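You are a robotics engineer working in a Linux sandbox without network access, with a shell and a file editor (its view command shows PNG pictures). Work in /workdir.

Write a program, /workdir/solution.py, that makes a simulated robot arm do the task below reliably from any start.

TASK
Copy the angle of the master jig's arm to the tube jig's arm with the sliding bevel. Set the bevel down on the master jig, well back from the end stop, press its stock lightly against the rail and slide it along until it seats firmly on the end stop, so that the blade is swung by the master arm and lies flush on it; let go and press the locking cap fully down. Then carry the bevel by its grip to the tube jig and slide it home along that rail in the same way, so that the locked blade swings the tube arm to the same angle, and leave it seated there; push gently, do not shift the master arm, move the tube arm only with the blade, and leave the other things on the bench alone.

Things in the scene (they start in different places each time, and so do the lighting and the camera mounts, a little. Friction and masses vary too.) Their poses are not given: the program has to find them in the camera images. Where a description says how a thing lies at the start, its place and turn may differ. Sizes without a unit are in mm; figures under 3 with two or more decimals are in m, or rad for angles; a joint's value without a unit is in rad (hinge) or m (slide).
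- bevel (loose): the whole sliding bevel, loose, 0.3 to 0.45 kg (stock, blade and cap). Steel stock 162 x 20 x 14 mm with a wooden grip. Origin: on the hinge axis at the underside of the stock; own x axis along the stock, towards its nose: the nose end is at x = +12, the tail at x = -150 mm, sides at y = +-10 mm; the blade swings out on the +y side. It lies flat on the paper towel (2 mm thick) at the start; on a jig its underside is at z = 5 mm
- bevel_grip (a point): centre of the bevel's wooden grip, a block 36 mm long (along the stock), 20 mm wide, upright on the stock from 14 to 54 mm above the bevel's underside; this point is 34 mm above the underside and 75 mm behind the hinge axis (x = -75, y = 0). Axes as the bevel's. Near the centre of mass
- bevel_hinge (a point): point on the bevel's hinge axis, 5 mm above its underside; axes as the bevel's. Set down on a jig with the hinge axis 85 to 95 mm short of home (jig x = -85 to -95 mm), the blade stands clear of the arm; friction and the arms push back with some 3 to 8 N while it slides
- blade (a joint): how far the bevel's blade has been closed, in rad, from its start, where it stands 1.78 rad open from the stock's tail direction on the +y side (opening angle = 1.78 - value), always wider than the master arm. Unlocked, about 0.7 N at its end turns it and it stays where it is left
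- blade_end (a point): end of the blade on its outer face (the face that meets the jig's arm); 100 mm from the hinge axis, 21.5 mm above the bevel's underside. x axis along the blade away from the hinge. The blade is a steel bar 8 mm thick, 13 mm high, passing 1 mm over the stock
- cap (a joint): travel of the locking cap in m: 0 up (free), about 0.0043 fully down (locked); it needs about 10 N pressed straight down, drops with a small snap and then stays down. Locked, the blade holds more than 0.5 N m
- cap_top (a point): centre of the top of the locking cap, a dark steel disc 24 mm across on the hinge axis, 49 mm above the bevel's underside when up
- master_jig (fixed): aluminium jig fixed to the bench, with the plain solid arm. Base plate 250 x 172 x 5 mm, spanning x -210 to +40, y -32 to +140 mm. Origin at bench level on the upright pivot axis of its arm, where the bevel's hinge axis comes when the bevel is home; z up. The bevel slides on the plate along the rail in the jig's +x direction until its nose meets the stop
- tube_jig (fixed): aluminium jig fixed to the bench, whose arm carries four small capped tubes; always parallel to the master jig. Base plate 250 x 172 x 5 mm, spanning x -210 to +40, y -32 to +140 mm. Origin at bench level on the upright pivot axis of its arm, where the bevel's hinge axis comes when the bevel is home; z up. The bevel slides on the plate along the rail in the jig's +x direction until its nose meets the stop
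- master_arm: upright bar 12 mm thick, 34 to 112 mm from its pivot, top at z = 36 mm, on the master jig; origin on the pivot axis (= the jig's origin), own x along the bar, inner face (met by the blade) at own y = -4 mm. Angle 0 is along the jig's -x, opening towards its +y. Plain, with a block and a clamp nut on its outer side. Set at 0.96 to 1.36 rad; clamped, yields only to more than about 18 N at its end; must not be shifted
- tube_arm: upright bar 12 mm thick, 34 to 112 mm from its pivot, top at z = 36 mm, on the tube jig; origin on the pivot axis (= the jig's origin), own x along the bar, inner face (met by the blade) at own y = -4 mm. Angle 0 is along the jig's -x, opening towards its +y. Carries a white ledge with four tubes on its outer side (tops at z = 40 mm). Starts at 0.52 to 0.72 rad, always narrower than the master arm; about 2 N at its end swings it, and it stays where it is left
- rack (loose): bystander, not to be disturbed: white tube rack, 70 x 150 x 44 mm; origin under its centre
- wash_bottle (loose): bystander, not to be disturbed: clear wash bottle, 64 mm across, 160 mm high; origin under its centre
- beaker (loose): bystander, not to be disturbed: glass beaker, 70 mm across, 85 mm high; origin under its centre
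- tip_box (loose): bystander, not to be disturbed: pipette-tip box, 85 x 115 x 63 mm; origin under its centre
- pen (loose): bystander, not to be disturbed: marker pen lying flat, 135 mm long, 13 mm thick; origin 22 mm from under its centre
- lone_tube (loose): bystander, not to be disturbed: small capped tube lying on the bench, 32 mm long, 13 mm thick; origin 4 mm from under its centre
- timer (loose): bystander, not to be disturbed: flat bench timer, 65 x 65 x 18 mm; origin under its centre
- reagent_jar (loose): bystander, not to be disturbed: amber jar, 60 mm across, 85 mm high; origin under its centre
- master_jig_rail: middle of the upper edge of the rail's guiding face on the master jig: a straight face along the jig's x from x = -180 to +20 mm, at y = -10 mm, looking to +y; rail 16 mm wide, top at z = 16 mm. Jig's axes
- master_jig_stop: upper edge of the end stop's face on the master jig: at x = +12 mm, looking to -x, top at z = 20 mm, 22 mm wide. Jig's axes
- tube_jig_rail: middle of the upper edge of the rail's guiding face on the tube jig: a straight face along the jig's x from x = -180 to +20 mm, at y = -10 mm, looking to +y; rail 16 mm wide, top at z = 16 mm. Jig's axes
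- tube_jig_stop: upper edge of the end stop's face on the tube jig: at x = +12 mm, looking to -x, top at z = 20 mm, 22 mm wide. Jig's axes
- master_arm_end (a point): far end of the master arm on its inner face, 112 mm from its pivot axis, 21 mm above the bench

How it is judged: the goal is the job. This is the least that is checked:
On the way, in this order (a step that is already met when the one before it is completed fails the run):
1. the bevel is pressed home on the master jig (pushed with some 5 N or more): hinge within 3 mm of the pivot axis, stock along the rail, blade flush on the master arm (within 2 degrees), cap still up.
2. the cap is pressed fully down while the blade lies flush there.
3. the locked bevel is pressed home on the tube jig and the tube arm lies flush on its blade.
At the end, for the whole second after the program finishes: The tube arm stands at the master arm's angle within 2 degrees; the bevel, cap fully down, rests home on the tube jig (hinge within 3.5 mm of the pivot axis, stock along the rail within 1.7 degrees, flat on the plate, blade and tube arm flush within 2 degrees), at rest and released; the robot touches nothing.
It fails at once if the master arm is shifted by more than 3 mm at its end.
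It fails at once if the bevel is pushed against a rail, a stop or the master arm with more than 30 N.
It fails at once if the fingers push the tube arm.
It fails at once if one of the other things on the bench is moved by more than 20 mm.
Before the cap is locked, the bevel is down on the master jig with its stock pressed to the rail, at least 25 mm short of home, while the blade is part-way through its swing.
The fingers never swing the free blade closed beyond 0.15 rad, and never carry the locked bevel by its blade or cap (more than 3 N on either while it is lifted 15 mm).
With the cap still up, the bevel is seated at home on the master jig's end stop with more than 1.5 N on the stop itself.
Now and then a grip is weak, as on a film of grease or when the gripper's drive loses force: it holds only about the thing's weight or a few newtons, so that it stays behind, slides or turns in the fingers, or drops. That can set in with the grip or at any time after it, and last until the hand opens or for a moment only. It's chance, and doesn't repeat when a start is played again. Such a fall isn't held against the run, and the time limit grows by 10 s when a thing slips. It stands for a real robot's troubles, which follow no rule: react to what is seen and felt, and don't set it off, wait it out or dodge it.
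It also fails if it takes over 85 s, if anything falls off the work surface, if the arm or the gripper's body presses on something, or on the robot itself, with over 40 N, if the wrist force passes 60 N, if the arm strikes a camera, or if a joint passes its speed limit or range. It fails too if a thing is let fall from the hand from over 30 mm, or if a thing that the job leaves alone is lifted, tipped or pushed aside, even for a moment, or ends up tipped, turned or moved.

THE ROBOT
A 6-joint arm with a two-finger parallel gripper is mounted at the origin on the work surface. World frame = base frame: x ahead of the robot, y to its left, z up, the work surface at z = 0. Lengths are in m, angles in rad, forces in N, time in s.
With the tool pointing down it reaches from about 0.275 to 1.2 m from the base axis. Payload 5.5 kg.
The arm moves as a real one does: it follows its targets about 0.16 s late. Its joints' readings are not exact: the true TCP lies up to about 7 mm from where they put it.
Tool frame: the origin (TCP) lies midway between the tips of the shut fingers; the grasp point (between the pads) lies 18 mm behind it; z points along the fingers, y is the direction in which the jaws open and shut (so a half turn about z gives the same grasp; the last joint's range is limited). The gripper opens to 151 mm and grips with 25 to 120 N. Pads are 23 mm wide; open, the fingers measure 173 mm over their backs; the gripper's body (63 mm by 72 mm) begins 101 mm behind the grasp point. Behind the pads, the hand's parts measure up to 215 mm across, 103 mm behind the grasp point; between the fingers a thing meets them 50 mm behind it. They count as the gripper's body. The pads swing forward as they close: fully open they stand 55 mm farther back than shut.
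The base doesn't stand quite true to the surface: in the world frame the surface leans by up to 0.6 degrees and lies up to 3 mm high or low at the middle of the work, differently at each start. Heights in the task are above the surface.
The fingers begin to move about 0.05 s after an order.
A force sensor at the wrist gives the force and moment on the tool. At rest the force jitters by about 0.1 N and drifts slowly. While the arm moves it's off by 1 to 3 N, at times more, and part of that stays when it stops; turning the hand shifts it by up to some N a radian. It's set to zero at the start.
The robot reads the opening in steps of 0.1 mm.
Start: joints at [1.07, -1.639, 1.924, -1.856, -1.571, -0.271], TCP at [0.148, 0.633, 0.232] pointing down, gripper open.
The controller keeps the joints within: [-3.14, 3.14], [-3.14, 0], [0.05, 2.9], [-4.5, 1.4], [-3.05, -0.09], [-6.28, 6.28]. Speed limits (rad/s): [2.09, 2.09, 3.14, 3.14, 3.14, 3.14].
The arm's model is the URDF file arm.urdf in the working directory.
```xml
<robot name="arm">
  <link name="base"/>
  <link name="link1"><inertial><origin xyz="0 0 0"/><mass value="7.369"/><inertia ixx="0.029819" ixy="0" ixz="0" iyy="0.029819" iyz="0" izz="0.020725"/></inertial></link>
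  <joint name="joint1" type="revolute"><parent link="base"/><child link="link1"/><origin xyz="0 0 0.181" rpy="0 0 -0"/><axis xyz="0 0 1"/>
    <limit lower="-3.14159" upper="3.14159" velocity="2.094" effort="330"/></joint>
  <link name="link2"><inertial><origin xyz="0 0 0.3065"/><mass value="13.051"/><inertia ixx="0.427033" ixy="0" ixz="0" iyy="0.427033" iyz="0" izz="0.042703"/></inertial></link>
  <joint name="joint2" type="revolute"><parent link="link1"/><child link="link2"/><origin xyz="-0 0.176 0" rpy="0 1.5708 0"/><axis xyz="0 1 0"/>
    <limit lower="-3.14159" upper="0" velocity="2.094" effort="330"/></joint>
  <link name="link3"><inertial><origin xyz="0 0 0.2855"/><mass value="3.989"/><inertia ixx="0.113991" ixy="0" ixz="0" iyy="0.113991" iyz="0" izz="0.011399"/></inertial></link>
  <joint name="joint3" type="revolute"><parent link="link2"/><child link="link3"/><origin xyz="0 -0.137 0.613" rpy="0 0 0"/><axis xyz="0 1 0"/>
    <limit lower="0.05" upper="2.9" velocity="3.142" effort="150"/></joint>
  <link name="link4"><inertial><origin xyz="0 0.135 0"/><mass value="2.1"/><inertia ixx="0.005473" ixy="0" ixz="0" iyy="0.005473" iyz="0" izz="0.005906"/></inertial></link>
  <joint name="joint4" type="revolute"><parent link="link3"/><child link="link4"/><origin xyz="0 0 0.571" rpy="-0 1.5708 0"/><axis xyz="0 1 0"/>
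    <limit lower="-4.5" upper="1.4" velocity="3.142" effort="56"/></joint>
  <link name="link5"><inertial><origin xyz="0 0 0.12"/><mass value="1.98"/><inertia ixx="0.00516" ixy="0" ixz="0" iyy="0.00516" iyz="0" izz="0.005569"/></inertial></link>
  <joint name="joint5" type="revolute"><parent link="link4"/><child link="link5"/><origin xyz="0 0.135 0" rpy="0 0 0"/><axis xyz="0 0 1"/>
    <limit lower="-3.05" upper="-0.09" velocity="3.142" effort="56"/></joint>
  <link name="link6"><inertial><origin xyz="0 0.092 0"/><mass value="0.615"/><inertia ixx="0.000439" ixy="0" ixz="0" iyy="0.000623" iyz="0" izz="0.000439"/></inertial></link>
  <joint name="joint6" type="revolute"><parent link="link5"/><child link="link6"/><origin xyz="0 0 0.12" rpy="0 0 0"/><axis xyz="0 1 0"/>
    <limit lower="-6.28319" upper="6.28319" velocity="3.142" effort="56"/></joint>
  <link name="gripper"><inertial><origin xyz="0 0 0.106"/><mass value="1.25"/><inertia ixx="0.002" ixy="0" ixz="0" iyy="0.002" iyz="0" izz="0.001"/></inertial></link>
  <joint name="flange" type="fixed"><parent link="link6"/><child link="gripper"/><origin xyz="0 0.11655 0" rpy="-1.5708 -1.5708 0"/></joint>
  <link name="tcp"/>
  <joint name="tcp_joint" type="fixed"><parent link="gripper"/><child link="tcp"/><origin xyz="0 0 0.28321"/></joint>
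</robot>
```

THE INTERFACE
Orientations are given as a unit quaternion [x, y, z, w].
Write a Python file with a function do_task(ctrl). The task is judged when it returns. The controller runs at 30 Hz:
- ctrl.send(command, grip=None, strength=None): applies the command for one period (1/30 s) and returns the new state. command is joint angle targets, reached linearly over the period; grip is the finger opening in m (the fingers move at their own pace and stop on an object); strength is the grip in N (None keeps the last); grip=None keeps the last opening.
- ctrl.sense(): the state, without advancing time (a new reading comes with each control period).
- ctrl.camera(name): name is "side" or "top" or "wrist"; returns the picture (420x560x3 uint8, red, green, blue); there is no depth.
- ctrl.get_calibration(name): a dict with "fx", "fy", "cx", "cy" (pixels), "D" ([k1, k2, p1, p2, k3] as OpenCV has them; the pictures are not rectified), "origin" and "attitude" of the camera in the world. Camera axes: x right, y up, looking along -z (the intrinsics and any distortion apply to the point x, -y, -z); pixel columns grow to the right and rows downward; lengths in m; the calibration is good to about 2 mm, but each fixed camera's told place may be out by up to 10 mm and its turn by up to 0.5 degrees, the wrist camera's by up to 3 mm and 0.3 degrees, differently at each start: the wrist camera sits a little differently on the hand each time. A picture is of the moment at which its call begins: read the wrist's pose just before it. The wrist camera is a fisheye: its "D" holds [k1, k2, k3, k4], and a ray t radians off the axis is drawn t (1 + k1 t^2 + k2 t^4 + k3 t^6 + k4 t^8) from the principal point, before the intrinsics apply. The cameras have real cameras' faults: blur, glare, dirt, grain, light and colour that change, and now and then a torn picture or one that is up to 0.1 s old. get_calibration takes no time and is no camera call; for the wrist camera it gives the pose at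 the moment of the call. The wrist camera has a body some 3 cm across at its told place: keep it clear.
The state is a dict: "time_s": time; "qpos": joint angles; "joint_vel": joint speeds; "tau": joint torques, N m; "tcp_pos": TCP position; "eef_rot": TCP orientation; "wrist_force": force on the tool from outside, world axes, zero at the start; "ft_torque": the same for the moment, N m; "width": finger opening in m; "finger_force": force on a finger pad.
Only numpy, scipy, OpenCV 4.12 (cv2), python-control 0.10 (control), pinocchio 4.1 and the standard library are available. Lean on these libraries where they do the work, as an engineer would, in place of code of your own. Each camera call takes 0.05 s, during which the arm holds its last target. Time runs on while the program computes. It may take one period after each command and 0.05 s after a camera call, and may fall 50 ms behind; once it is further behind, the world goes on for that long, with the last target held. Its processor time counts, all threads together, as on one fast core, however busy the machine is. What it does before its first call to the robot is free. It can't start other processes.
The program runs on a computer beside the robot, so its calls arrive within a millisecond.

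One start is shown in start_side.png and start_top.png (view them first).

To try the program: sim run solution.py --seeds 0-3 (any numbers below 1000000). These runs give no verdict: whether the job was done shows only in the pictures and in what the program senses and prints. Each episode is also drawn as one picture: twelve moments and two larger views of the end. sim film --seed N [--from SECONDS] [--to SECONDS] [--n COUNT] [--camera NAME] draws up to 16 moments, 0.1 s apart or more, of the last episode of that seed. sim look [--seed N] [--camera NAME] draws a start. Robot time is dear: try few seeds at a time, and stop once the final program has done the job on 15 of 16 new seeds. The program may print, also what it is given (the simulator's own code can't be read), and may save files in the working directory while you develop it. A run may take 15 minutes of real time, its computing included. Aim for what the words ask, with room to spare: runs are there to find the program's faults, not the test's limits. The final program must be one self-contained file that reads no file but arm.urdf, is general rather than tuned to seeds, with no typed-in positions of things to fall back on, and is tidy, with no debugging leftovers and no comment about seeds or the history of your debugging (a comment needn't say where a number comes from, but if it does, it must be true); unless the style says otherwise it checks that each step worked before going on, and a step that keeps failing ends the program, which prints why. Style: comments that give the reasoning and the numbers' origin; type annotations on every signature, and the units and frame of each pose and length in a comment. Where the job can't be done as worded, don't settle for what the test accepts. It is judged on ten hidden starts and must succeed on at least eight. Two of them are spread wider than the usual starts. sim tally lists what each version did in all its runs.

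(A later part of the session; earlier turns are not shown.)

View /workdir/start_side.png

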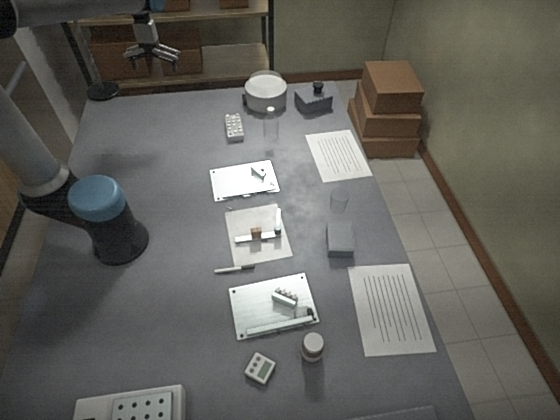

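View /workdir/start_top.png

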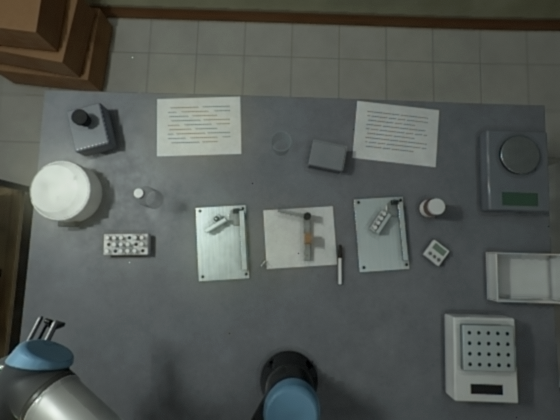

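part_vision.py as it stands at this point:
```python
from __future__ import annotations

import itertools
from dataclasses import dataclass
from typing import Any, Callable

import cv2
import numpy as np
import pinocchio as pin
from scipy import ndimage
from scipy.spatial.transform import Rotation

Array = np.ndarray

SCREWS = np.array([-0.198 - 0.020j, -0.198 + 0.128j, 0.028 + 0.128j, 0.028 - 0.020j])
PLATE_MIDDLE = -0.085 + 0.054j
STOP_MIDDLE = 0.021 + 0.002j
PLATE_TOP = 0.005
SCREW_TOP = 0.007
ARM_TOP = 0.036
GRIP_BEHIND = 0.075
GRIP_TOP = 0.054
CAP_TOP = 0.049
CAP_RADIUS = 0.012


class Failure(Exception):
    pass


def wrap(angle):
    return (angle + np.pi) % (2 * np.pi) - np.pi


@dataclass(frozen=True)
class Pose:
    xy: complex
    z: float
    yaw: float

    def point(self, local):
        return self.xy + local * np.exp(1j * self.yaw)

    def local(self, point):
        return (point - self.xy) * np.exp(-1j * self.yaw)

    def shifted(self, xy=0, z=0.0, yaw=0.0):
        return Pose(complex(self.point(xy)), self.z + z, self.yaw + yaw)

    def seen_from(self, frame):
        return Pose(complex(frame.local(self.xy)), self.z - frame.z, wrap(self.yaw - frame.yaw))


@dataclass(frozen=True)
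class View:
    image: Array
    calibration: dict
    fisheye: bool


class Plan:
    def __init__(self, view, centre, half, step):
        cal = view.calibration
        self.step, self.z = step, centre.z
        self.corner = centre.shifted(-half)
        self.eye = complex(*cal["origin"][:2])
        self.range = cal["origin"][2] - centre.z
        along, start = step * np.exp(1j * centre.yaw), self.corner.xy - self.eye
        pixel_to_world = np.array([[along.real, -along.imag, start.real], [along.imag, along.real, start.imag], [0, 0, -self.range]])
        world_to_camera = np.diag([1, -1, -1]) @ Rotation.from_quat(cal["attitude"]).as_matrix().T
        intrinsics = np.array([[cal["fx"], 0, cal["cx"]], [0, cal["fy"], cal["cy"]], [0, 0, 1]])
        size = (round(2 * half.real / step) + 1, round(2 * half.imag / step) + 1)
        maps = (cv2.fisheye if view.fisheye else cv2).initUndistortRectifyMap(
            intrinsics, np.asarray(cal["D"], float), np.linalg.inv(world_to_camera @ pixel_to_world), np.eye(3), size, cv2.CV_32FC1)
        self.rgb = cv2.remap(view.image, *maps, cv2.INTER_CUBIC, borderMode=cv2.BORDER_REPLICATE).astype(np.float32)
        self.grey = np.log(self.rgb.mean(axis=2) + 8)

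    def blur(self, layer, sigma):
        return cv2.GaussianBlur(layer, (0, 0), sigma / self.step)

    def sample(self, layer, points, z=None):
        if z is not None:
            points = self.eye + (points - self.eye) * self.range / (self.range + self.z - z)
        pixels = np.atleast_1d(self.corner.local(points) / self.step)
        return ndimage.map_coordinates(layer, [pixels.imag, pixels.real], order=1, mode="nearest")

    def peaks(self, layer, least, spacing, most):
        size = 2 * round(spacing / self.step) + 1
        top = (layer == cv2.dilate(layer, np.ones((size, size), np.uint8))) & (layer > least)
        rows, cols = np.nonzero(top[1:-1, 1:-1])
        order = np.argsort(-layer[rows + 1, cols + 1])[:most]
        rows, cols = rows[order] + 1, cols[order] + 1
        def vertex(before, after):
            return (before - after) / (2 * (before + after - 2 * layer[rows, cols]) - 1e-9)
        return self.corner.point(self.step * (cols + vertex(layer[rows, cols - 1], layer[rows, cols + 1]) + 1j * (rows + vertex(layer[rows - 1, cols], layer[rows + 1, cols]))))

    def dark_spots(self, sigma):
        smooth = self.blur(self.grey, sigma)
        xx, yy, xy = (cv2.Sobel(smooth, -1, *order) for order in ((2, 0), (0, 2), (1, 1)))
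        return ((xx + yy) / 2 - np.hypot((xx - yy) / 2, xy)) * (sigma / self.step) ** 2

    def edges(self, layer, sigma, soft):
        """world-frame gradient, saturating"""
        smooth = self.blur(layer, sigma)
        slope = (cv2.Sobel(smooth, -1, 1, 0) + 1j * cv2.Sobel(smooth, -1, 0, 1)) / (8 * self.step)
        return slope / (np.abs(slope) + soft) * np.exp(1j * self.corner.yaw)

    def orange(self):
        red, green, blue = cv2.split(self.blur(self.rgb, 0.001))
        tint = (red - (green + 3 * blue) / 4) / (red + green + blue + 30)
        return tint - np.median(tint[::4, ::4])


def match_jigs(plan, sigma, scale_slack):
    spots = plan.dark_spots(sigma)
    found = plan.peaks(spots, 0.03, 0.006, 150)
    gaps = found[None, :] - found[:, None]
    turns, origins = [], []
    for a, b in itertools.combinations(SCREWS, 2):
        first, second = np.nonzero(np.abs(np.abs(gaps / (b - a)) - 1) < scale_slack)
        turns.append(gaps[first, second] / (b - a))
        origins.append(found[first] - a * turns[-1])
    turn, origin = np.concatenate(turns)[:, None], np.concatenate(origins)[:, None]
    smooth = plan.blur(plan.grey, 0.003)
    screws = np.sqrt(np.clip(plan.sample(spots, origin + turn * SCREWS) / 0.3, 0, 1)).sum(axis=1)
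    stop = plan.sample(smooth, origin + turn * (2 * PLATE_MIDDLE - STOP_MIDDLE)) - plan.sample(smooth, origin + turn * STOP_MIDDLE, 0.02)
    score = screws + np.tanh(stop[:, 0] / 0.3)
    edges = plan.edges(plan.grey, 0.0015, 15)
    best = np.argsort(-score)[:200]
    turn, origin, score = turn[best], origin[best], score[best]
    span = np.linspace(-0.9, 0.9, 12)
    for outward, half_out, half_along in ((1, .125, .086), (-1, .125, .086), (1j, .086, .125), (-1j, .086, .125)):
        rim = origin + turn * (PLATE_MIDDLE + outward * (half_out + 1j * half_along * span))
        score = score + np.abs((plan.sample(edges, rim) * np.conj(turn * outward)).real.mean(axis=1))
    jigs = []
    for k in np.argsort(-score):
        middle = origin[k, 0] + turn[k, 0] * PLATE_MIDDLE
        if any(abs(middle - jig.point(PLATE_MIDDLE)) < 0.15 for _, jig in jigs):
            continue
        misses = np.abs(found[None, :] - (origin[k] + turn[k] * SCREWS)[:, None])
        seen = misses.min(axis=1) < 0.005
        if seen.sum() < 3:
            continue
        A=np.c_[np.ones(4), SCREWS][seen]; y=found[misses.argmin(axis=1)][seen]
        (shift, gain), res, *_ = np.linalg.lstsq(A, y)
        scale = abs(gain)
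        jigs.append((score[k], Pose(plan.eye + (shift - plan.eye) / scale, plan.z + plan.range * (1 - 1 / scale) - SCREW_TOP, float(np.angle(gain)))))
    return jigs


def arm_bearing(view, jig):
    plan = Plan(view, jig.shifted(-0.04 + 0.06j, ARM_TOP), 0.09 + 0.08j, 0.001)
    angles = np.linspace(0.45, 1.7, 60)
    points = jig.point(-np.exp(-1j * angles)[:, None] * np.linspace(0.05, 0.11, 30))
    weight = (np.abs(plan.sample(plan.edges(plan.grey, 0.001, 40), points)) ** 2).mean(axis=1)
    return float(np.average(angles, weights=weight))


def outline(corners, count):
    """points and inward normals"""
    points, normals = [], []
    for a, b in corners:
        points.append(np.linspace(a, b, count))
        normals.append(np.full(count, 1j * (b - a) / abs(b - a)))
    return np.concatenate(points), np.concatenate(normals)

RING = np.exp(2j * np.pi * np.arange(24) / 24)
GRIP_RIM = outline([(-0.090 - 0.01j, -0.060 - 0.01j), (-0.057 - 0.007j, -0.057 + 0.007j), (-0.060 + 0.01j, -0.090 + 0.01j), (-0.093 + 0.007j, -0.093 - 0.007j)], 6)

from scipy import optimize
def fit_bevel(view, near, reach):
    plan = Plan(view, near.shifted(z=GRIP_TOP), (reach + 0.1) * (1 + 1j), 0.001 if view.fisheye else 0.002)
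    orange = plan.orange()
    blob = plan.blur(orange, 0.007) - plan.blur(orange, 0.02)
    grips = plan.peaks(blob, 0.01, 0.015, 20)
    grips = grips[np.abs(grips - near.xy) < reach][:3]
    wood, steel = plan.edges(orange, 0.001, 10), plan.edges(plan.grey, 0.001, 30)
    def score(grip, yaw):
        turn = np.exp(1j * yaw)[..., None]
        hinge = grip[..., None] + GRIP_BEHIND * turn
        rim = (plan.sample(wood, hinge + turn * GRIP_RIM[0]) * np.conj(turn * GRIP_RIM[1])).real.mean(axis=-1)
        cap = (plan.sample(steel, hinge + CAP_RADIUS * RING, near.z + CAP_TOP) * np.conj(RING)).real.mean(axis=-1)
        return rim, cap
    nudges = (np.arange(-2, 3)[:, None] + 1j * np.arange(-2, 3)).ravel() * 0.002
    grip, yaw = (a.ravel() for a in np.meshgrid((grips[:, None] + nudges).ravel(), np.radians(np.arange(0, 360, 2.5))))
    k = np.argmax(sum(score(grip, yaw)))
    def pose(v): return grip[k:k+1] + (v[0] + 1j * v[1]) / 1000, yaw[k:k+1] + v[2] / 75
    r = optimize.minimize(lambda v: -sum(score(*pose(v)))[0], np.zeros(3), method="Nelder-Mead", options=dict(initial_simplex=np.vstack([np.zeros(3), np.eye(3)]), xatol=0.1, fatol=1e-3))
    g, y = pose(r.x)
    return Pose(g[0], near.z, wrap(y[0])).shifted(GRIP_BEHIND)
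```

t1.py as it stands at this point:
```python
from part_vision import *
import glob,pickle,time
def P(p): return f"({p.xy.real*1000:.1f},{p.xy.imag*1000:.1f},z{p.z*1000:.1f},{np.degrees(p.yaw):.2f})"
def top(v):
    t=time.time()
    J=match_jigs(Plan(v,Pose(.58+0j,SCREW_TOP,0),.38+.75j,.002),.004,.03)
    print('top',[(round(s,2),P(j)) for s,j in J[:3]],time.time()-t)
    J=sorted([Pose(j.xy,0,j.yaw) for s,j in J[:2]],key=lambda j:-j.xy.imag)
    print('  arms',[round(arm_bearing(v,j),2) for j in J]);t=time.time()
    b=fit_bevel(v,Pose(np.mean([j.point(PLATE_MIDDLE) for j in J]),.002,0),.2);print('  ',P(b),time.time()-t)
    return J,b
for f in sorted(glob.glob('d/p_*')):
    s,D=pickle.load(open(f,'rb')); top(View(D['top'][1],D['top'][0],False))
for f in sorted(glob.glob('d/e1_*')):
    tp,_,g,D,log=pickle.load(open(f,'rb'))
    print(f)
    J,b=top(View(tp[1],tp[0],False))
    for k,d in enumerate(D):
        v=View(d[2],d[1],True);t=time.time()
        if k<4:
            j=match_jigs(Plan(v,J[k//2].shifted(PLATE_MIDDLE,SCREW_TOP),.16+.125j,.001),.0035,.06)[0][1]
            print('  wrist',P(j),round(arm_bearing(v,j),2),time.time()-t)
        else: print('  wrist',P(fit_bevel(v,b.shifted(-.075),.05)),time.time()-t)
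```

```bash
cd /workdir; cat > solution.py <<'E'
"""Copy the master jig's angle to the tube jig with the sliding bevel.

The fixed cameras find the jigs and the bevel roughly, the wrist camera finds them to a few
millimetres, and the plate, the rail, the stop and the cap are then found by touch.

Conventions: lengths in m, angles in rad, forces in N, moments in N m, times in s. A point in a
level plane is the complex number x + iy. The hand always points down. Its "hand frame" has its
origin at the TCP, x along the tool's x (towards the wrist camera) and z up; the bevel is held with
its own x axis along that x, which puts the wrist camera right over the cap.
"""
from __future__ import annotations

import itertools
from dataclasses import dataclass
from typing import Any, Callable

import cv2
import numpy as np
import pinocchio as pin
from scipy import ndimage, optimize
from scipy.spatial.transform import Rotation

Array = np.ndarray

# Jig, in the jig's frame (m): from the task, except where a comment says otherwise.
PLATE_MIDDLE = -0.085 + 0.054j
PLATE_HALF = 0.125 + 0.086j
PLATE_TOP = 0.005
STOP_TOP = 0.020
ARM_TOP = 0.036
# Read off rectified wrist pictures: a dark screw 12 mm in from each corner, and the dark stop.
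SCREWS = np.array([-0.198 - 0.020j, -0.198 + 0.128j, 0.028 + 0.128j, 0.028 - 0.020j])
STOP_MIDDLE = 0.021 + 0.002j
SCREW_TOP = 0.007  # the heads are taken to stand 2 mm proud of the plate
TOWEL_TOP = 0.002

# Bevel, in the bevel's frame (m), from the task.
GRIP_MIDDLE = -0.075
GRIP_HALF = 0.018 + 0.010j
GRIP_TOP = 0.054
CAP_TOP = 0.049
CAP_RADIUS = 0.012
CAP_TRAVEL = 0.0043

# Robot.
PERIOD = 1 / 30
LAG = 0.16
CAMERA_ASIDE = 0.019  # m that the wrist camera sits to the hand's right, from its calibration
# N m/rad: joint torque over joint deflection, measured while pressing the bevel on a jig.
JOINT_STIFFNESS = np.array([16000, 15500, 5800, 2400, 2400, 2400])
PAD_COMPLIANCE = 1.5e-5  # m/N that pads and contact add, measured against the stop
FORCE_BANDWIDTH = 2.0  # 1/s; times the lag this is a third, so the force loop hardly overshoots
YAW_ADMITTANCE = 0.03  # rad/s per N m
BUMP = 14.0  # N that stop a free move: twice the bevel's weight and the sensor's error together

# How the job is done.
TCP_ON_BEVEL = 0.022  # m over the bevel's underside: 8 over the stock and 11 mm over the rail
OPENING = 0.045  # m: 12 mm of room on each side of the grip
GRIP_FORCE = 60.0
LIGHT_GRIP = 25.0  # N, the least the gripper gives
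CARRY_HEIGHT = 0.050  # m, underside over the bench: 10 mm over the tubes
SET_DOWN = -0.095 + 0.005j  # m, hinge in the jig's frame: blade clear of the arm, stock of the rail
PLATE_FORCE = 6.0  # N: the bevel's weight (3 to 4.4 N) and a little, to keep it down
RAIL_FORCE = 4.5
SEAT_FORCE = 13.0  # N: 5 N more than the most that sliding takes, under half the 30 N allowed
# N m about the TCP. The rail can give -0.05 to 0.4 N m at RAIL_FORCE where it is shortest, and an
# arm adds up to 0.2 N m, so this value is reached only with the stock flat along the rail.
RAIL_MOMENT = 0.18
STOP_DOUBT = 0.007  # m that the stop may be nearer or farther than the camera puts it
ATTEMPTS = 4


class Failure(Exception):
    """The job cannot go on."""


class Setback(Exception):
    """A step went wrong in a way that a fresh look and a fresh grip may mend."""


# ---------------------------------------------------------------------------------- geometry


def wrap(angle: float) -> float:
    """The same angle within -pi to pi."""
    return (angle + np.pi) % (2 * np.pi) - np.pi


@dataclass(frozen=True)
class Pose:
    """A level frame: origin xy and z (m) and turn about z (rad), in the world unless said."""

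    xy: complex
    z: float
    yaw: float

    def point(self, local: complex | Array) -> complex | Array:
        """Points of this frame (m) in its parent frame."""
        return self.xy + local * np.exp(1j * self.yaw)

    def local(self, point: complex | Array) -> complex | Array:
        """Points of the parent frame (m) in this frame."""
        return (point - self.xy) * np.exp(-1j * self.yaw)

    def shifted(self, xy: complex = 0, z: float = 0.0, yaw: float = 0.0) -> Pose:
        """This frame moved along its own axes (m) and turned (rad)."""
        return Pose(complex(self.point(xy)), self.z + z, self.yaw + yaw)

    def at_height(self, z: float) -> Pose:
        """This frame at another height (m, parent frame)."""
        return Pose(self.xy, z, self.yaw)

    def towards(self, goal: Pose, share: float) -> Pose:
        """The frame a share (0 to 1) of the shortest way to the goal."""
        return Pose(self.xy + share * (goal.xy - self.xy), self.z + share * (goal.z - self.z),
                    self.yaw + share * wrap(goal.yaw - self.yaw))


def on_plate(jig: Pose, point: complex) -> bool:
    """Whether a point (m, world) lies over the jig's base plate."""
    offset = jig.local(point) - PLATE_MIDDLE
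    return abs(offset.real) < PLATE_HALF.real and abs(offset.imag) < PLATE_HALF.imag


def rectangle(middle: complex, half: complex, count: int) -> tuple[Array, Array]:
    """Points (m) on a rectangle's four sides, corners left out, and their outward normals."""
    normals = np.array([1, 1j, -1, -1j])[:, None] * np.ones(count)
    unit = normals * (1 + 1j * np.linspace(-0.8, 0.8, count))
    return middle + unit.real * half.real + 1j * unit.imag * half.imag, normals


# ------------------------------------------------------------------------------------ vision


@dataclass(frozen=True)
class View:
    """A picture and the camera's calibration at that moment."""

    image: Array
    calibration: dict[str, Any]
    fisheye: bool


class Plan:
    """A picture redrawn as a true-to-scale map of one level plane."""

    def __init__(self, view: View, centre: Pose, half: complex, step: float) -> None:
        """Map the plane of `centre` (world) out to +-`half` (m), at `step` m to the pixel."""
        cal = view.calibration
        self.step = step
        self.corner = centre.shifted(-half)
        self.eye = complex(*cal["origin"][:2])  # m, world: the point under the camera
        self.depth = cal["origin"][2] - centre.z  # m from the camera down to the plane
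        along, start = step * np.exp(1j * centre.yaw), self.corner.xy - self.eye
        pixel_to_ray = np.array([[along.real, -along.imag, start.real],
                                 [along.imag, along.real, start.imag],
                                 [0, 0, -self.depth]])
        to_camera = np.diag([1, -1, -1]) @ Rotation.from_quat(cal["attitude"]).as_matrix().T
        intrinsics = np.array([[cal["fx"], 0, cal["cx"]], [0, cal["fy"], cal["cy"]], [0, 0, 1]])
        size = (round(2 * half.real / step) + 1, round(2 * half.imag / step) + 1)
        # OpenCV takes any homography as the rectifying transform, so one map undoes both the
        # lens and the perspective.
        maps = (cv2.fisheye if view.fisheye else cv2).initUndistortRectifyMap(
            intrinsics, np.asarray(cal["D"], float), np.linalg.inv(to_camera @ pixel_to_ray),
            np.eye(3), size, cv2.CV_32FC1)
        self.rgb = cv2.remap(view.image, *maps, cv2.INTER_CUBIC).astype(np.float32)
        # Contrast on a log scale does not depend on how bright the light is.
        self.grey = np.log(self.rgb.mean(axis=2) + 8)

    def blur(self, layer: Array, sigma: float) -> Array:
        """The layer smoothed over `sigma` (m)."""
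        return cv2.GaussianBlur(layer, (0, 0), sigma / self.step)

    def sample(self, layer: Array, points: Array, above: float = 0.0) -> Array:
        """The layer where it shows points (m, world) that lie `above` (m) the plane."""
        seen = self.eye + (points - self.eye) * self.depth / (self.depth - above)
        pixels = self.corner.local(seen) / self.step
        return ndimage.map_coordinates(layer, [pixels.imag, pixels.real], order=1, mode="nearest")

    def across(self, edges: Array, points: Array, normals: Array, above: float = 0.0) -> Array:
        """Mean rise of an edge layer along the normals (world), over the points' last axis."""
        return (self.sample(edges, points, above) * np.conj(normals)).real.mean(axis=-1)

    def peaks(self, layer: Array, least: float, spacing: float, most: int) -> Array:
        """The layer's highest peaks (m, world), `spacing` (m) or more apart, highest first."""
        size = 2 * round(spacing / self.step) + 1
        is_peak = (layer == cv2.dilate(layer, np.ones((size, size), np.uint8))) & (layer > least)
        rows, cols = np.argwhere(is_peak[1:-1, 1:-1]).T + 1
        order = np.argsort(-layer[rows, cols])[:most]
        rows, cols = rows[order], cols[order]

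        def vertex(before: Array, after: Array) -> Array:
            return (before - after) / (2 * (before + after - 2 * layer[rows, cols]) - 1e-9)

        x = cols + vertex(layer[rows, cols - 1], layer[rows, cols + 1])
        y = rows + vertex(layer[rows - 1, cols], layer[rows + 1, cols])
        return self.corner.point(self.step * (x + 1j * y))

    def dark_spots(self, sigma: float) -> Array:
        """The Hessian's smaller eigenvalue at scale `sigma` (m): high on dots, not on edges."""
        smooth = self.blur(self.grey, sigma)
        xx, yy, xy = (cv2.Sobel(smooth, -1, *order) for order in ((2, 0), (0, 2), (1, 1)))
        return ((xx + yy) / 2 - np.hypot((xx - yy) / 2, xy)) * (sigma / self.step) ** 2

    def edges(self, layer: Array, knee: float) -> Array:
        """Gradient (world axes), levelling off at 1 past `knee` (per m) so glints count little."""
        smooth = self.blur(layer, 0.001)
        slope = (cv2.Sobel(smooth, -1, 1, 0) + 1j * cv2.Sobel(smooth, -1, 0, 1)) / (8 * self.step)
        return slope / (np.abs(slope) + knee) * np.exp(1j * self.corner.yaw)

    def wood(self) -> Array:
        """How much more orange each pixel is than the grey surroundings."""
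        red, green, blue = cv2.split(self.blur(self.rgb, 0.001))
        tint = (red - (green + 3 * blue) / 4) / (red + green + blue + 30)
        return tint - np.median(tint[::4, ::4])


def find_jigs(view: View, centre: Pose, half: complex) -> list[Pose]:
    """The jigs (world), best first, within +-`half` (m) of `centre`, a frame on the bench.

    Every pair of dark dots that could be two of a jig's screws proposes a pose. It scores up to 1
    for each screw, for each edge of the plate, and for the stop being at the right end.
    """
    plan = Plan(view, centre.shifted(z=SCREW_TOP), half, 0.001 if view.fisheye else 0.002)
    spots = plan.dark_spots(0.0035)
    dots = plan.peaks(spots, 0.03, 0.006, 150)
    gaps = dots[None, :] - dots[:, None]
    turns, origins = [], []
    for a, b in itertools.combinations(SCREWS, 2):
        first, second = np.nonzero(np.abs(np.abs(gaps / (b - a)) - 1) < 0.05)
        turns.append(gaps[first, second] / (b - a))
        origins.append(dots[first] - a * turns[-1])
    turn, origin = np.concatenate(turns)[:, None], np.concatenate(origins)[:, None]

    score = np.sqrt(np.clip(plan.sample(spots, origin + turn * SCREWS) / 0.3, 0, 1)).sum(axis=1)
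    shade = plan.blur(plan.grey, 0.003)
    stop = plan.sample(shade, origin + turn * STOP_MIDDLE, STOP_TOP - SCREW_TOP)
    opposite = plan.sample(shade, origin + turn * (2 * PLATE_MIDDLE - STOP_MIDDLE))
    score += np.tanh((opposite - stop)[:, 0] / 0.3)
    best = np.argsort(-score)[:200]
    turn, origin, score = turn[best], origin[best], score[best]
    edges = plan.edges(plan.grey, 15)
    for side, normals in zip(*rectangle(PLATE_MIDDLE, PLATE_HALF, 12)):
        score += np.abs(plan.across(edges, origin + turn * side, turn * normals))

    jigs: list[Pose] = []
    for k in np.argsort(-score)[:np.count_nonzero(score > 4.5)]:
        misses = np.abs(dots - (origin[k] + turn[k] * SCREWS)[:, None])
        seen = misses.min(axis=1) < 0.005  # glare may wash one screw out
        middle = origin[k, 0] + turn[k, 0] * PLATE_MIDDLE
        if seen.sum() < 3 or any(abs(middle - jig.point(PLATE_MIDDLE)) < 0.17 for jig in jigs):
            continue
        shift, gain = np.linalg.lstsq(np.c_[np.ones(4), SCREWS][seen],
                                      dots[misses.argmin(axis=1)][seen])[0]
        # The pattern's apparent size gives its height, but only from close by.
        scale = abs(gain) if view.fisheye else 1.0
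        jigs.append(Pose(plan.eye + (shift - plan.eye) / scale,
                         centre.z + plan.depth * (1 - 1 / scale), float(np.angle(gain))))
    return jigs


def arm_bearing(view: View, jig: Pose) -> float:
    """Mean bearing (rad, as the arm's angle) of all that stands on the jig's plate."""
    plan = Plan(view, jig.shifted(-0.04 + 0.06j, ARM_TOP), 0.09 + 0.08j, 0.001)
    angles = np.linspace(0.45, 1.7, 60)
    points = jig.point(-np.exp(-1j * angles)[:, None] * np.linspace(0.05, 0.11, 30))
    weights = (np.abs(plan.sample(plan.edges(plan.grey, 40), points)) ** 2).mean(axis=1)
    return float(np.average(angles, weights=weights))


def find_bevel(view: View, near: Pose, reach: float) -> Pose | None:
    """The bevel (world) if its grip is within `reach` (m) of `near`, lying at near's height.

    Fits the outlines of the wooden grip and of the dark cap, 75 mm apart.
    """
    plan = Plan(view, near.shifted(z=GRIP_TOP), (reach + 0.1) * (1 + 1j),
                0.001 if reach < 0.15 else 0.002)
    wood = plan.wood()
    blobs = plan.peaks(plan.blur(wood, 0.007) - plan.blur(wood, 0.02), 0.01, 0.015, 20)
    blobs = blobs[np.abs(blobs - near.xy) < reach][:3]
    if not blobs.size:
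        return None
    wood_edges, grey_edges = plan.edges(wood, 10), plan.edges(plan.grey, 30)
    rim, normals = (part.ravel() for part in rectangle(0, GRIP_HALF, 6))
    ring = np.exp(2j * np.pi * np.arange(24) / 24)

    def outlines(grip: Array, yaw: Array) -> Array:
        grip, turn = grip[:, None], np.exp(1j * yaw)[:, None]
        cap = grip - GRIP_MIDDLE * turn + CAP_RADIUS * ring
        return np.array([-plan.across(wood_edges, grip + turn * rim, turn * normals),
                         plan.across(grey_edges, cap, ring, CAP_TOP - GRIP_TOP)])

    nudges = 0.002 * (np.arange(-2, 3)[:, None] + 1j * np.arange(-2, 3)).ravel()
    grips, yaws = (grid.ravel() for grid in np.meshgrid(blobs[:, None] + nudges,
                                                        np.radians(np.arange(-180, 180, 2.5))))
    best = [np.argmax(outlines(grips, yaws).sum(axis=0))]

    def nudged(mm: Array) -> tuple[Array, Array]:
        """The best grid pose with the grip moved by mm[:2] and the cap swung by mm[2]."""
        return grips[best] + complex(*mm[:2]) / 1000, yaws[best] - mm[2] / 1000 / GRIP_MIDDLE

    fit = optimize.minimize(lambda mm: -outlines(*nudged(mm)).sum(), np.zeros(3),
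                            method="Nelder-Mead",
                            options={"initial_simplex": np.eye(4, 3), "xatol": 0.1, "fatol": 1e-3})
    grip, yaw = nudged(fit.x)
    print("   outl", outlines(grip, yaw).ravel().round(2))  #DBG
    if outlines(grip, yaw).min() < 0.2:
        return None
    return Pose(grip[0], near.z, float(yaw[0])).shifted(-GRIP_MIDDLE)


class GripWatch:
    """Tells how far the wooden grip has moved in the wrist camera's picture since a first view."""

    SEARCH = 30  # pixels of 1 mm

    def __init__(self, view: View, hand: Pose) -> None:
        """Start from a view taken with the hand at `hand` (world), around the grip."""
        self.calibration = view.calibration
        self.centre = hand.shifted(0.005, GRIP_TOP - TCP_ON_BEVEL)
        self.template = self._wood(view.image)[self.SEARCH:-self.SEARCH, self.SEARCH:-self.SEARCH]

    def _wood(self, image: Array) -> Array:
        # The first view's calibration is kept, so the map travels with the hand.
        return Plan(View(image, self.calibration, True), self.centre, 0.07 + 0.05j, 0.001).wood()

    def shift(self, image: Array) -> float:
        """The grip's apparent shift (m); 0 if glare or a torn picture hides it."""
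        match = cv2.matchTemplate(self._wood(image), self.template, cv2.TM_CCOEFF_NORMED)
        _, likeness, _, place = cv2.minMaxLoc(match)
        if likeness < 0.9 or place != (30, 30): print("   watch", round(likeness, 2), place)  #DBG
        return 0.001 * float(np.hypot(*np.subtract(place, self.SEARCH))) if likeness > 0.5 else 0.0


# ------------------------------------------------------------------------------------- robot


class Robot:
    """Cartesian moves, force control and pictures, with the hand pointing down."""

    def __init__(self, ctrl: Any) -> None:
        self.model = pin.buildModelFromUrdf("arm.urdf")
        self.data = self.model.createData()
        self.tcp = self.model.getFrameId("tcp")
        self.ctrl = ctrl
        self.state = ctrl.sense()
        self.joints = np.array(self.state["qpos"])
        self.target = self.pose  # hand frame as last ordered (world)
        self.opening: float | None = None  # m, as last ordered
        self.strength = LIGHT_GRIP
        self.bias = np.zeros(4)  # force (world axes) and moment about z that count as none

    @property
    def pose(self) -> Pose:
        """The hand frame (world) by the joints' readings."""
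        x, y, z = self.state["tcp_pos"]
        x_axis = Rotation.from_quat(self.state["eef_rot"]).apply([1, 0, 0])
        return Pose(complex(x, y), z, float(np.arctan2(x_axis[1], x_axis[0])))

    @property
    def wrench(self) -> Array:
        """Force on the hand (hand frame) and moment about its z, since the last tare."""
        fx, fy, fz, mz = self._reading() - self.bias
        level = complex(fx, fy) * np.exp(-1j * self.target.yaw)
        return np.array([level.real, level.imag, fz, mz])

    def _reading(self) -> Array:
        return np.r_[self.state["wrist_force"], self.state["ft_torque"][2]]

    def _solve(self, pose: Pose, joints: Array) -> Array:
        """Joint angles for a hand frame (world), by Newton's method from nearby `joints`."""
        goal = pin.SE3(pin.rpy.rpyToMatrix(np.pi, 0, pose.yaw),
                       np.array([pose.xy.real, pose.xy.imag, pose.z]))
        for _ in range(10):
            pin.framesForwardKinematics(self.model, self.data, joints)
            error = pin.log6(self.data.oMf[self.tcp].actInv(goal)).vector
            if np.linalg.norm(error) < 1e-6:
                if np.all((joints > self.model.lowerPositionLimit)
                          & (joints < self.model.upperPositionLimit)):
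                    return joints
                break
            jacobian = pin.computeFrameJacobian(self.model, self.data, joints, self.tcp)
            joints = joints + np.linalg.solve(jacobian, error)
        raise Failure(f"the arm cannot reach x = {pose.xy.real:.3f}, y = {pose.xy.imag:.3f} m")

    def step(self, target: Pose) -> None:
        """Order a hand frame (world) for one period."""
        self.joints, self.target = self._solve(target, self.joints), target
        self.state = self.ctrl.send(self.joints, self.opening, self.strength)

    def wait(self, duration: float) -> None:
        """Hold the target."""
        for _ in range(round(duration / PERIOD)):
            self.step(self.target)

    def settle(self) -> None:
        """Let the arm catch up with its target, then take the wrist's reading as zero."""
        self.wait(LAG + 0.04)
        readings = []
        for _ in range(4):
            self.step(self.target)
            readings.append(self._reading())
        self.bias = np.mean(readings, axis=0)

    def move(self, goal: Pose, speed: float, check: Callable[[], None] | None = None) -> None:
        """Go straight to a hand frame (world) at up to `speed` (m/s); stop at a bump.

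        `check` runs every period and may raise a Setback to stop the move.
        """
        start, pieces = self.target, 20
        path = [self.joints]
        for share in np.linspace(0, 1, pieces + 1)[1:]:
            path.append(self._solve(start.towards(goal, share), path[-1]))
        joint_time = pieces * np.max(np.abs(np.diff(path, axis=0)) / self.model.velocityLimit)
        length = np.hypot(abs(goal.xy - start.xy), goal.z - start.z)
        # A minimum-jerk move peaks at 1.875 times its mean speed and accelerates at up to
        # 5.8 length / duration^2. Joints keep to 60 % of their limits, the hand to 1 m/s^2.
        duration = max(1.875 * length / speed, 1.875 * joint_time / 0.6, np.sqrt(5.8 * length), 0.2)
        try:
            for u in np.linspace(0, 1, int(np.ceil(duration / PERIOD)) + 1)[1:]:
                self.step(start.towards(goal, u**3 * (10 - 15 * u + 6 * u**2)))
                if np.linalg.norm(self.wrench[:3]) > BUMP:
                    self.step(self.target.towards(self.pose, 0.5))
                    raise Setback("the hand bumped into something")
                if check:
                    check()
        except Setback:
            self.wait(0.3)
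            raise

    def comply(self, xy: complex = 0, z: float = 0.0, fx: float | None = None,
               fy: float | None = None, fz: float | None = None, mz: float | None = None,
               bandwidth: float = FORCE_BANDWIDTH) -> None:
        """One period at a velocity (m/s), while the axes given a force or moment seek it.

        All in the hand frame. The joints' give couples the axes (pushing ahead also bears down), so
        force errors are turned into motion through the arm's whole compliance matrix.
        """
        jacobian = np.diag([1, -1, -1]) @ pin.computeFrameJacobian(
            self.model, self.data, self.joints, self.tcp)[:3]
        compliance = jacobian / JOINT_STIFFNESS @ jacobian.T + PAD_COMPLIANCE * np.eye(3)
        wanted = np.array([fx, fy, fz, mz], dtype=float)
        error = np.nan_to_num(self.wrench - wanted)
        vx, vy, vz = bandwidth * (compliance @ error[:3]) * ~np.isnan(wanted[:3])
        self.step(self.target.shifted((xy + complex(vx, vy)) * PERIOD, (z + vz) * PERIOD,
                                      YAW_ADMITTANCE * error[3] * PERIOD))

    def touch(self, xy: complex, z: float, force: float, travel: float, **sought: float) -> bool:
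        """Creep at a velocity (m/s, hand frame) until `force` resists, for at most `travel` (m)."""
        velocity = np.array([xy.real, xy.imag, z])
        speed = np.linalg.norm(velocity)
        for _ in range(round(travel / speed / PERIOD)):
            self.comply(xy, z, **sought)
            if -self.wrench[:3] @ velocity / speed > force:
                # The target is LAG ahead of the arm: taking that back keeps the overshoot small.
                self.step(self.target.shifted(-xy * LAG, -z * LAG))
                return True
        return False

    def view(self, camera: str = "wrist") -> View:
        """The median of three pictures, which drops a torn one. The arm must stand still."""
        calibration = self.ctrl.get_calibration(camera)
        images = [self.ctrl.camera(camera) for _ in range(3)]
        return View(np.sort(images, axis=0)[1], calibration, camera == "wrist")


# --------------------------------------------------------------------------------------- job


class Job:
    """The steps of the job, and what has been learnt about the scene on the way."""

    def __init__(self, robot: Robot) -> None:
        self.robot = robot
        self.master: Pose  # world
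        self.tube: Pose  # world
        self.watch: GripWatch
        # The hinge in the hand frame (m) as the wrist camera sees it when the bevel is held. The
        # jigs are seen with the same camera, so its mounting error cancels in placing the bevel.
        self.hinge_in_hand = complex(-GRIP_MIDDLE)

    def run(self) -> None:
        """Do the whole job."""
        bevel = self.locate(self.survey())
        seated = self.seat(self.master, self.over_grip(bevel), "master jig")
        self.lock(seated)
        seated = self.seat(self.tube, seated, "tube jig")
        self.robot.move(seated.shifted(z=0.06), 0.2)
        self.robot.move(self.tube.shifted(-0.14 + 0.05j, 0.1), 0.2); self.robot.settle(); self.robot.view()  #DBG

    def note(self, message: str) -> None:
        """Print a line of progress."""
        print(f"{self.robot.state['time_s']:5.1f} s  {message}")

    # Looking.

    def survey(self) -> Pose:
        """Find both jigs and tell them apart; return a rough pose of the bevel (world)."""
        robot = self.robot
        for camera in ("top", "side", "top"):
            overview = robot.view(camera)
            # All of the bench in front of the robot that a jig can be worked on.
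            jigs = find_jigs(overview, Pose(0.58 + 0j, 0.0, 0.0), 0.38 + 0.75j)
            pairs = [pair for pair in itertools.combinations(jigs, 2)
                     if abs(wrap(pair[0].yaw - pair[1].yaw)) < 0.05]
            if pairs:
                break
        else:
            raise Failure("the fixed cameras do not show two parallel jigs")
        rough = sorted(pairs[0], key=lambda jig: abs(jig.xy - robot.target.xy))

        # The hand comes in over the 160 mm wash bottle and goes down only above a plate.
        robot.opening = OPENING
        robot.move(rough[0].shifted(-0.19 + 0.06j, 0.21), 0.5)
        # The master arm is the wider one, by 0.24 rad at least.
        (_, self.tube), (_, self.master) = sorted(map(self.inspect, rough), key=lambda seen: seen[0])

        between = Pose(np.mean([jig.point(PLATE_MIDDLE) for jig in rough]), TOWEL_TOP, rough[0].yaw)
        return find_bevel(overview, between, 0.2) or between.shifted(-GRIP_MIDDLE)

    def inspect(self, rough: Pose) -> tuple[float, Pose]:
        """From a jig's rough pose, its arm's bearing (rad) and its close-up pose (world)."""
        # Each stand (m, jig frame) shows all four screws; the later ones move the glare.
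        for stand in (-0.19 + 0.06j, -0.18 + 0.02j, -0.20 + 0.09j):
            self.robot.move(rough.shifted(stand, 0.12), 0.5)
            self.robot.settle()
            view = self.robot.view()
            for jig in find_jigs(view, rough.shifted(PLATE_MIDDLE), PLATE_HALF + 0.04 + 0.04j):
                if abs(jig.xy - rough.xy) < 0.04 and abs(wrap(jig.yaw - rough.yaw)) < 0.03:
                    print("   jig", np.round([jig.xy, jig.xy-rough.xy, jig.z, jig.yaw, jig.yaw-rough.yaw, arm_bearing(view, jig)], 4))  #DBG
                    return arm_bearing(view, jig), jig
        raise Failure("the wrist camera does not show the jig")

    def support_height(self, point: complex) -> float:
        """Height (m, world) of what a bevel lies on with its grip at `point` (m, world)."""
        for jig in (self.master, self.tube):
            if on_plate(jig, point):
                return jig.z + PLATE_TOP
        share = np.clip(((point - self.master.xy) / (self.tube.xy - self.master.xy)).real, 0, 1)
        return self.master.towards(self.tube, share).z + TOWEL_TOP

    def locate(self, guess: Pose) -> Pose:
        """The bevel (world), seen from straight above so that the grip's sides do not show."""
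        robot, height, reach = self.robot, 0.1, 0.1
        for _ in range(ATTEMPTS + 1):
            grip = guess.shifted(GRIP_MIDDLE)
            grip = grip.at_height(self.support_height(grip.xy))
            # 35 mm back, the fingers do not hide the grip.
            robot.move(grip.shifted(-0.035 + 1j * CAMERA_ASIDE, height), 0.45)
            robot.settle()
            bevel = find_bevel(robot.view(), grip, reach)
            if bevel is None:
                height, reach = height + 0.03, 0.25
            elif (reach < 0.15 and abs(bevel.point(GRIP_MIDDLE) - grip.xy) < 0.025
                  and abs(wrap(bevel.yaw - guess.yaw)) < 0.2):
                return bevel
            else:
                guess, height, reach = bevel, 0.1, 0.1
        raise Failure("the wrist camera does not show the bevel lying upright")

    # Handling the bevel.

    def over_grip(self, bevel: Pose) -> Pose:
        """The hand frame (world) that grips a bevel (world)."""
        return bevel.shifted(GRIP_MIDDLE - 1j * self.hinge_in_hand.imag, TCP_ON_BEVEL)

    def holding(self) -> bool:
        """Whether the fingers stand at the width of the grip, which reads 18 mm when squeezed."""
        return 0.013 < self.robot.state["width"] < 0.024

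    def check_held(self) -> None:
        """Raise a Setback if the grip has left the fingers."""
        if not self.holding():
            raise Setback("the bevel is not between the fingers")

    def slipped(self) -> bool:
        """Whether two pictures running show the grip moved by more than 2.5 mm."""
        return all(self.watch.shift(self.robot.ctrl.camera("wrist")) > 0.0025 for _ in range(2))

    def check_firm(self) -> None:
        """Raise a Setback if the grip has left the fingers or moved in them."""
        self.check_held()
        if self.slipped():
            raise Setback("the bevel slipped in the fingers")

    def grasp(self, hand: Pose) -> None:
        """Come down to a hand frame (world) and take hold of the grip."""
        robot = self.robot
        robot.opening = OPENING
        robot.move(hand.shifted(z=GRIP_TOP - TCP_ON_BEVEL + 0.02), 0.3)
        robot.move(hand, 0.1)
        robot.settle()
        # Shut at full speed, the pads swing down on the bevel with 30 N. So they close slowly, and
        # the hand gives way in case the bevel lies against a rail.
        robot.strength = GRIP_FORCE
        for opening in np.r_[np.full(3, 0.03), np.linspace(0.03, 0.014, 14), np.zeros(6)]:
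            robot.opening = float(opening)
            robot.comply(fy=0, fz=0, mz=0)
        self.check_held()
        view, hand = robot.view(), robot.pose
        self.watch = GripWatch(view, hand)
        bevel = find_bevel(view, hand.shifted(z=-TCP_ON_BEVEL), 0.02)
        if bevel is None or abs(hand.local(bevel.xy) + GRIP_MIDDLE) > 0.008:
            raise Setback("the bevel does not sit squarely in the fingers")
        self.hinge_in_hand = hand.local(bevel.xy)
        print("   inhand", np.round(self.hinge_in_hand*1000, 1), robot.wrench.round(2))  #DBG

    def release(self) -> None:
        """Open the fingers."""
        self.robot.opening = OPENING
        self.robot.wait(0.3)

    def lower(self) -> None:
        """Bring a bevel that hangs askew down onto whatever is under it."""
        robot = self.robot
        robot.settle()
        floor = self.support_height(robot.target.xy) + TCP_ON_BEVEL
        robot.touch(0j, -0.012, 2.5, robot.target.z - floor)
        # If one end came down first, 10 N there turn the bevel flat in a light grip.
        robot.strength = LIGHT_GRIP
        robot.touch(0j, -0.007, 10.0, robot.target.z - floor)

    def carry(self, jig: Pose) -> None:
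        """Take the held bevel to the jig and stand it on the plate, well back from the stop."""
        robot = self.robot
        down = jig.shifted(SET_DOWN - self.hinge_in_hand, PLATE_TOP + TCP_ON_BEVEL)
        # Up, back and sideways at once frees the stock and the blade from any rail, stop and arm.
        robot.move(robot.target.shifted(-0.008 + 0.003j, 0.005), 0.04, self.check_held)
        place = jig.local(robot.target.xy)
        on_its_way_home = (-0.2 < place.real and abs(place.imag - 0.01) < 0.012
                           and abs(wrap(robot.target.yaw - jig.yaw)) < 0.1)
        if not on_its_way_home:
            height = max(self.master.z, self.tube.z) + CARRY_HEIGHT + TCP_ON_BEVEL
            robot.move(robot.target.at_height(height), 0.09, self.check_held)
            self.check_firm()
            robot.move(down.at_height(height), 0.3, self.check_held)
            self.check_firm()
        robot.move(down.shifted(z=0.005), 0.09, self.check_held)
        robot.settle()
        self.check_firm()
        if not robot.touch(0j, -0.005, 2.5, 0.012):
            raise Setback("the plate was not felt")
        print("   plate", round((robot.pose.z - down.z)*1000, 1))  #DBG
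        # A bevel that has tipped in the fingers lands early: 3 mm at one end is 2 degrees.
        if robot.pose.z - down.z > 0.003:
            raise Setback("the bevel landed askew")

    def slide_home(self, jig: Pose) -> None:
        """Press the stock to the rail and slide it along until it seats on the stop."""
        robot = self.robot

        def hinge() -> complex:
            """The hinge (m, jig frame) if the arm were at its target."""
            return jig.local(robot.target.point(self.hinge_in_hand))

        # With half the usual load on the plate, friction cannot pass for the rail.
        if not robot.touch(-0.005j, 0.0, RAIL_FORCE, 0.014, fz=PLATE_FORCE / 2):
            raise Setback("the rail was not felt")
        print("   rail", np.round(hinge()*1000, 1), robot.state["time_s"])  #DBG
        along_rail = {"fy": RAIL_FORCE, "fz": PLATE_FORCE, "mz": RAIL_MOMENT}
        # The stop gives 20 N for each mm, so it is met at a creep that the lag turns into 10 N.
        creep, resistance = 0.0035, []
        while (room := -STOP_DOUBT - hinge().real) > 0:
            speed = min(0.028, creep + 3 * room, creep * (1 + len(resistance)))
            robot.comply(speed, **along_rail)
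            resistance.append(-robot.wrench[0])
            if resistance[-1] > SEAT_FORCE + 2:
                robot.step(robot.target.shifted(-speed * LAG))
                raise Setback("the bevel jammed on the way")
            if len(resistance) % 10 == 0:
                self.check_firm()
        contact = min(np.median(resistance[-10:]) + 4, SEAT_FORCE)
        while robot.touch(complex(creep), 0.0, contact, STOP_DOUBT - hinge().real, **along_rail):
            print("   stop", np.round(hinge()*1000, 1), round(contact,1), robot.state["time_s"])  #DBG
            pushes = []
            for _ in range(round(1.2 / PERIOD)):
                robot.comply(fx=-SEAT_FORCE, **along_rail)
                pushes.append(robot.wrench)
            self.check_firm()
            push, on_rail = np.mean(pushes[-8:], axis=0)[:2] * (-1, 1)
            print("   seat", np.mean(pushes[-8:], axis=0).round(2), round(np.degrees(wrap(robot.pose.yaw-jig.yaw)), 2), np.round(hinge()*1000, 1))  #DBG
            if push > SEAT_FORCE - 2.5 and on_rail > RAIL_FORCE / 2:
                return
        raise Setback("the stop was not felt")

    def seat(self, jig: Pose, grip: Pose, name: str) -> Pose:
        """Fetch the bevel by the hand frame `grip` and leave it home on the jig.

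        Returns the hand frame that grips it there. All poses are in the world.
        """
        robot = self.robot
        for attempt in range(1, ATTEMPTS + 1):
            in_the_air = False
            try:
                self.grasp(grip)
                in_the_air = True
                self.carry(jig)
                in_the_air = False
                self.slide_home(jig)
                seated = robot.pose
                self.release()
                if self.slipped():
                    raise Setback("the bevel moved as it was let go")
                self.note(f"bevel seated on the {name}")
                return seated
            except Setback as setback:
                self.note(f"{setback} (attempt {attempt} for the {name})")
            if in_the_air and robot.state["width"] > 0.005:
                self.lower()
            self.release()
            robot.settle()
            robot.move(robot.target.at_height(jig.z + 0.09), 0.2)
            if attempt < ATTEMPTS:
                grip = self.over_grip(self.locate(robot.target.shifted(-GRIP_MIDDLE)))
        raise Failure(f"the bevel could not be seated on the {name}")

    def lock(self, seated: Pose) -> None:
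        """Press the cap down with shut fingers; `seated` (world) is the hand frame at the grip."""
        robot = self.robot
        cap = seated.shifted(self.hinge_in_hand.real, CAP_TOP - TCP_ON_BEVEL)
        clear = cap.z + 0.022  # 17 mm over the grip
        robot.move(seated.at_height(clear), 0.2)
        robot.opening, robot.strength = 0.0, LIGHT_GRIP
        robot.move(cap.at_height(clear), 0.3)
        robot.move(cap.shifted(z=0.006), 0.1)
        robot.settle()
        if not robot.touch(0j, -0.006, 3.0, 0.013):
            raise Failure("the cap was not felt")
        top = robot.pose.z
        # The fingertips give way sideways, lest they drag the bevel off its seat. The cap holds
        # them in z, which makes the arm three times as stiff sideways: hence the lower gain.
        no_drag = {"fx": 0.0, "fy": 0.0, "bandwidth": FORCE_BANDWIDTH / 3}
        for force in (17.0, 22.0, 27.0):  # the cap needs about 10 N
            robot.touch(0j, -0.004, force, 2 * CAP_TRAVEL, **no_drag)
            robot.wait(0.2)
            for _ in range(round(2.0 / PERIOD)):
                if robot.wrench[2] < 3.0:
                    break
                robot.comply(0j, 0.004, **no_drag)
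            # A locked cap does not follow the fingers back up.
            travel = top - robot.pose.z
            if travel > CAP_TRAVEL - 0.0008:
                print("   captop", round((top-cap.z)*1000, 1))  #DBG
                self.note(f"cap stays {1000 * travel:.1f} mm down")
                robot.move(cap.at_height(clear), 0.1)
                return
        robot.move(cap.at_height(clear), 0.1)
        raise Failure("the cap does not stay down")


def do_task(ctrl: Any) -> None:
    """Entry point: do the job, or print why it was given up."""
    try:
        Job(Robot(ctrl)).run()
    except (Failure, Setback) as reason:
        print(f"Gave up: {reason}.")
E
cat > t2.py <<'E'
from solution import *
import glob,pickle,time
def P(p): return p and f"({p.xy.real*1000:.1f},{p.xy.imag*1000:.1f},z{p.z*1000:.1f},{np.degrees(p.yaw):.2f})"
for f in sorted(glob.glob('d/p_*')):
    s,D=pickle.load(open(f,'rb'))
    for n in ('top','side'):
        v=View(D[n][1],D[n][0],False);t=time.time()
        J=find_jigs(v,Pose(.58+0j,0,0),.38+.75j)
        print(n,[P(j) for j in J],J and P(find_bevel(v,Pose(np.mean([j.point(PLATE_MIDDLE) for j in J[:2]]),.002,0),.2)),round(time.time()-t,2))
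log,pics=pickle.load(open('d/r_78755.pkl','rb'))
w=None
for n,c,im,s in pics[12::3]:
    R=Rotation.from_quat(s['eef_rot']).as_matrix();h=Pose(complex(*s['tcp_pos'][:2]),s['tcp_pos'][2],np.arctan2(R[1,0],R[0,0]))
    v=View(im,c,True)
    if w is None and s['width']<.02: w=GripWatch(v,h)
    t=time.time();sh=w and w.shift(im);t=time.time()-t
    b=find_bevel(v,h.shifted(z=-.022) if s['time_s']<30 else h.at_height(.005),.1)
    print(round(s['time_s'],1),sh,round(t,3),b and np.round(h.local(b.xy)*1e3,1),b and round(np.degrees(b.yaw-h.yaw),1))
E
python t2.py
```

```text
   outl [0.36 0.79]
top ['(527.4,320.1,z0.0,0.99)', '(556.5,-267.4,z0.0,0.84)'] (530.5,103.7,z2.0,-3.66) 0.2
   outl [0.28 0.75]
side ['(559.1,-265.4,z0.0,1.00)', '(530.1,313.0,z0.0,1.34)'] (533.1,79.8,z2.0,-7.29) 0.15
   outl [0.4  0.73]
top ['(561.9,203.0,z0.0,5.70)', '(631.6,-346.0,z0.0,5.62)', '(459.6,-16.8,z0.0,-81.89)'] (581.4,-18.1,z2.0,14.73) 0.16
   outl [0.37 0.56]
side ['(638.1,-368.9,z0.0,5.39)', '(567.9,179.5,z0.0,5.04)'] (591.6,-46.1,z2.0,16.92) 0.16
   outl [0.47 0.77]
top ['(574.8,-368.6,z0.0,0.58)', '(572.2,169.5,z0.0,0.69)'] (572.8,-34.9,z2.0,-4.18) 0.22
   outl [0.37 0.73]
side ['(576.7,-363.0,z0.0,0.98)', '(571.2,175.7,z0.0,0.85)'] (571.0,-49.0,z2.0,-4.43) 0.14
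   outl [0.27 0.63]
top ['(602.3,339.7,z0.0,-5.98)', '(534.4,-237.2,z0.0,-5.90)'] (527.8,103.0,z2.0,4.49) 0.19
side ['(523.6,-237.3,z0.0,-5.67)'] None 0.06
   outl [0.38 0.75]
top ['(608.6,283.7,z0.0,-5.37)', '(565.5,-279.4,z0.0,-5.10)'] (586.0,87.8,z2.0,7.22) 0.14
   outl [0.26 0.7 ]
side ['(568.3,-281.8,z0.0,-4.88)', '(605.8,285.6,z0.0,-5.11)'] (585.5,67.2,z2.0,6.90) 0.23
   outl [0.35 0.76]
top ['(584.3,-373.3,z0.0,0.28)', '(575.3,220.8,z0.0,0.21)'] (575.7,-14.5,z2.0,8.79) 0.18
   outl [0.4  0.75]
side ['(587.2,-375.9,z0.0,0.78)', '(573.5,228.6,z0.0,0.72)'] (574.9,-31.4,z2.0,10.57) 0.11
   outl [0.44 0.79]
top ['(598.7,-406.0,z0.0,5.15)', '(548.4,181.4,z0.0,5.06)'] (565.4,-26.3,z2.0,6.60) 0.11
   outl [0.47 0.63]
side ['(604.7,-392.8,z0.0,4.67)', '(560.0,194.2,z0.0,4.60)'] (572.8,-32.2,z2.0,8.24) 0.12
   outl [0.4  0.78]
top ['(561.0,330.8,z0.0,-2.72)', '(545.0,-264.1,z0.0,-3.01)'] (533.3,78.1,z2.0,10.70) 0.15
side ['(540.1,-258.0,z0.0,-2.76)'] None 0.07
   outl [0.54 0.56]
10.0 None 0.0 (74.8-2.7j) -1.2
   outl [0.56 0.56]
10.9 0.0 0.004 (75.1+1.2j) -1.7
   outl [0.57 0.67]
12.5 0.0 0.003 (75.8+0.8j) -1.8
   outl [0.61 0.67]
14.7 0.0 0.004 (75.1+0.6j) -2.2
   watch 0.99 (29, 30)
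   outl [0.59 0.6 ]
21.2 0.001 0.004 (74.8+0.9j) -1.9
   outl [0.58 0.47]
25.7 0.0 0.003 (74.1+0.6j) -2.3
   watch 0.99 (29, 30)
   outl [0.57 0.47]
28.5 0.001 0.003 (74.3+0.3j) -2.5
   watch 0.98 (28, 29)
   outl [0.58 0.51]
29.4 0.00223606797749979 0.003 (72.8+0.2j) -1.7
   watch 0.86 (49, 25)
   outl [0.56 0.49]
30.7 0.0196468827043885 0.003 (72.8+0.9j) -0.9
   watch 0.54 (60, 26)
   outl [0.57 0.53]
40.5 0.030265491900843114 0.003 (102+1j) -0.7
```

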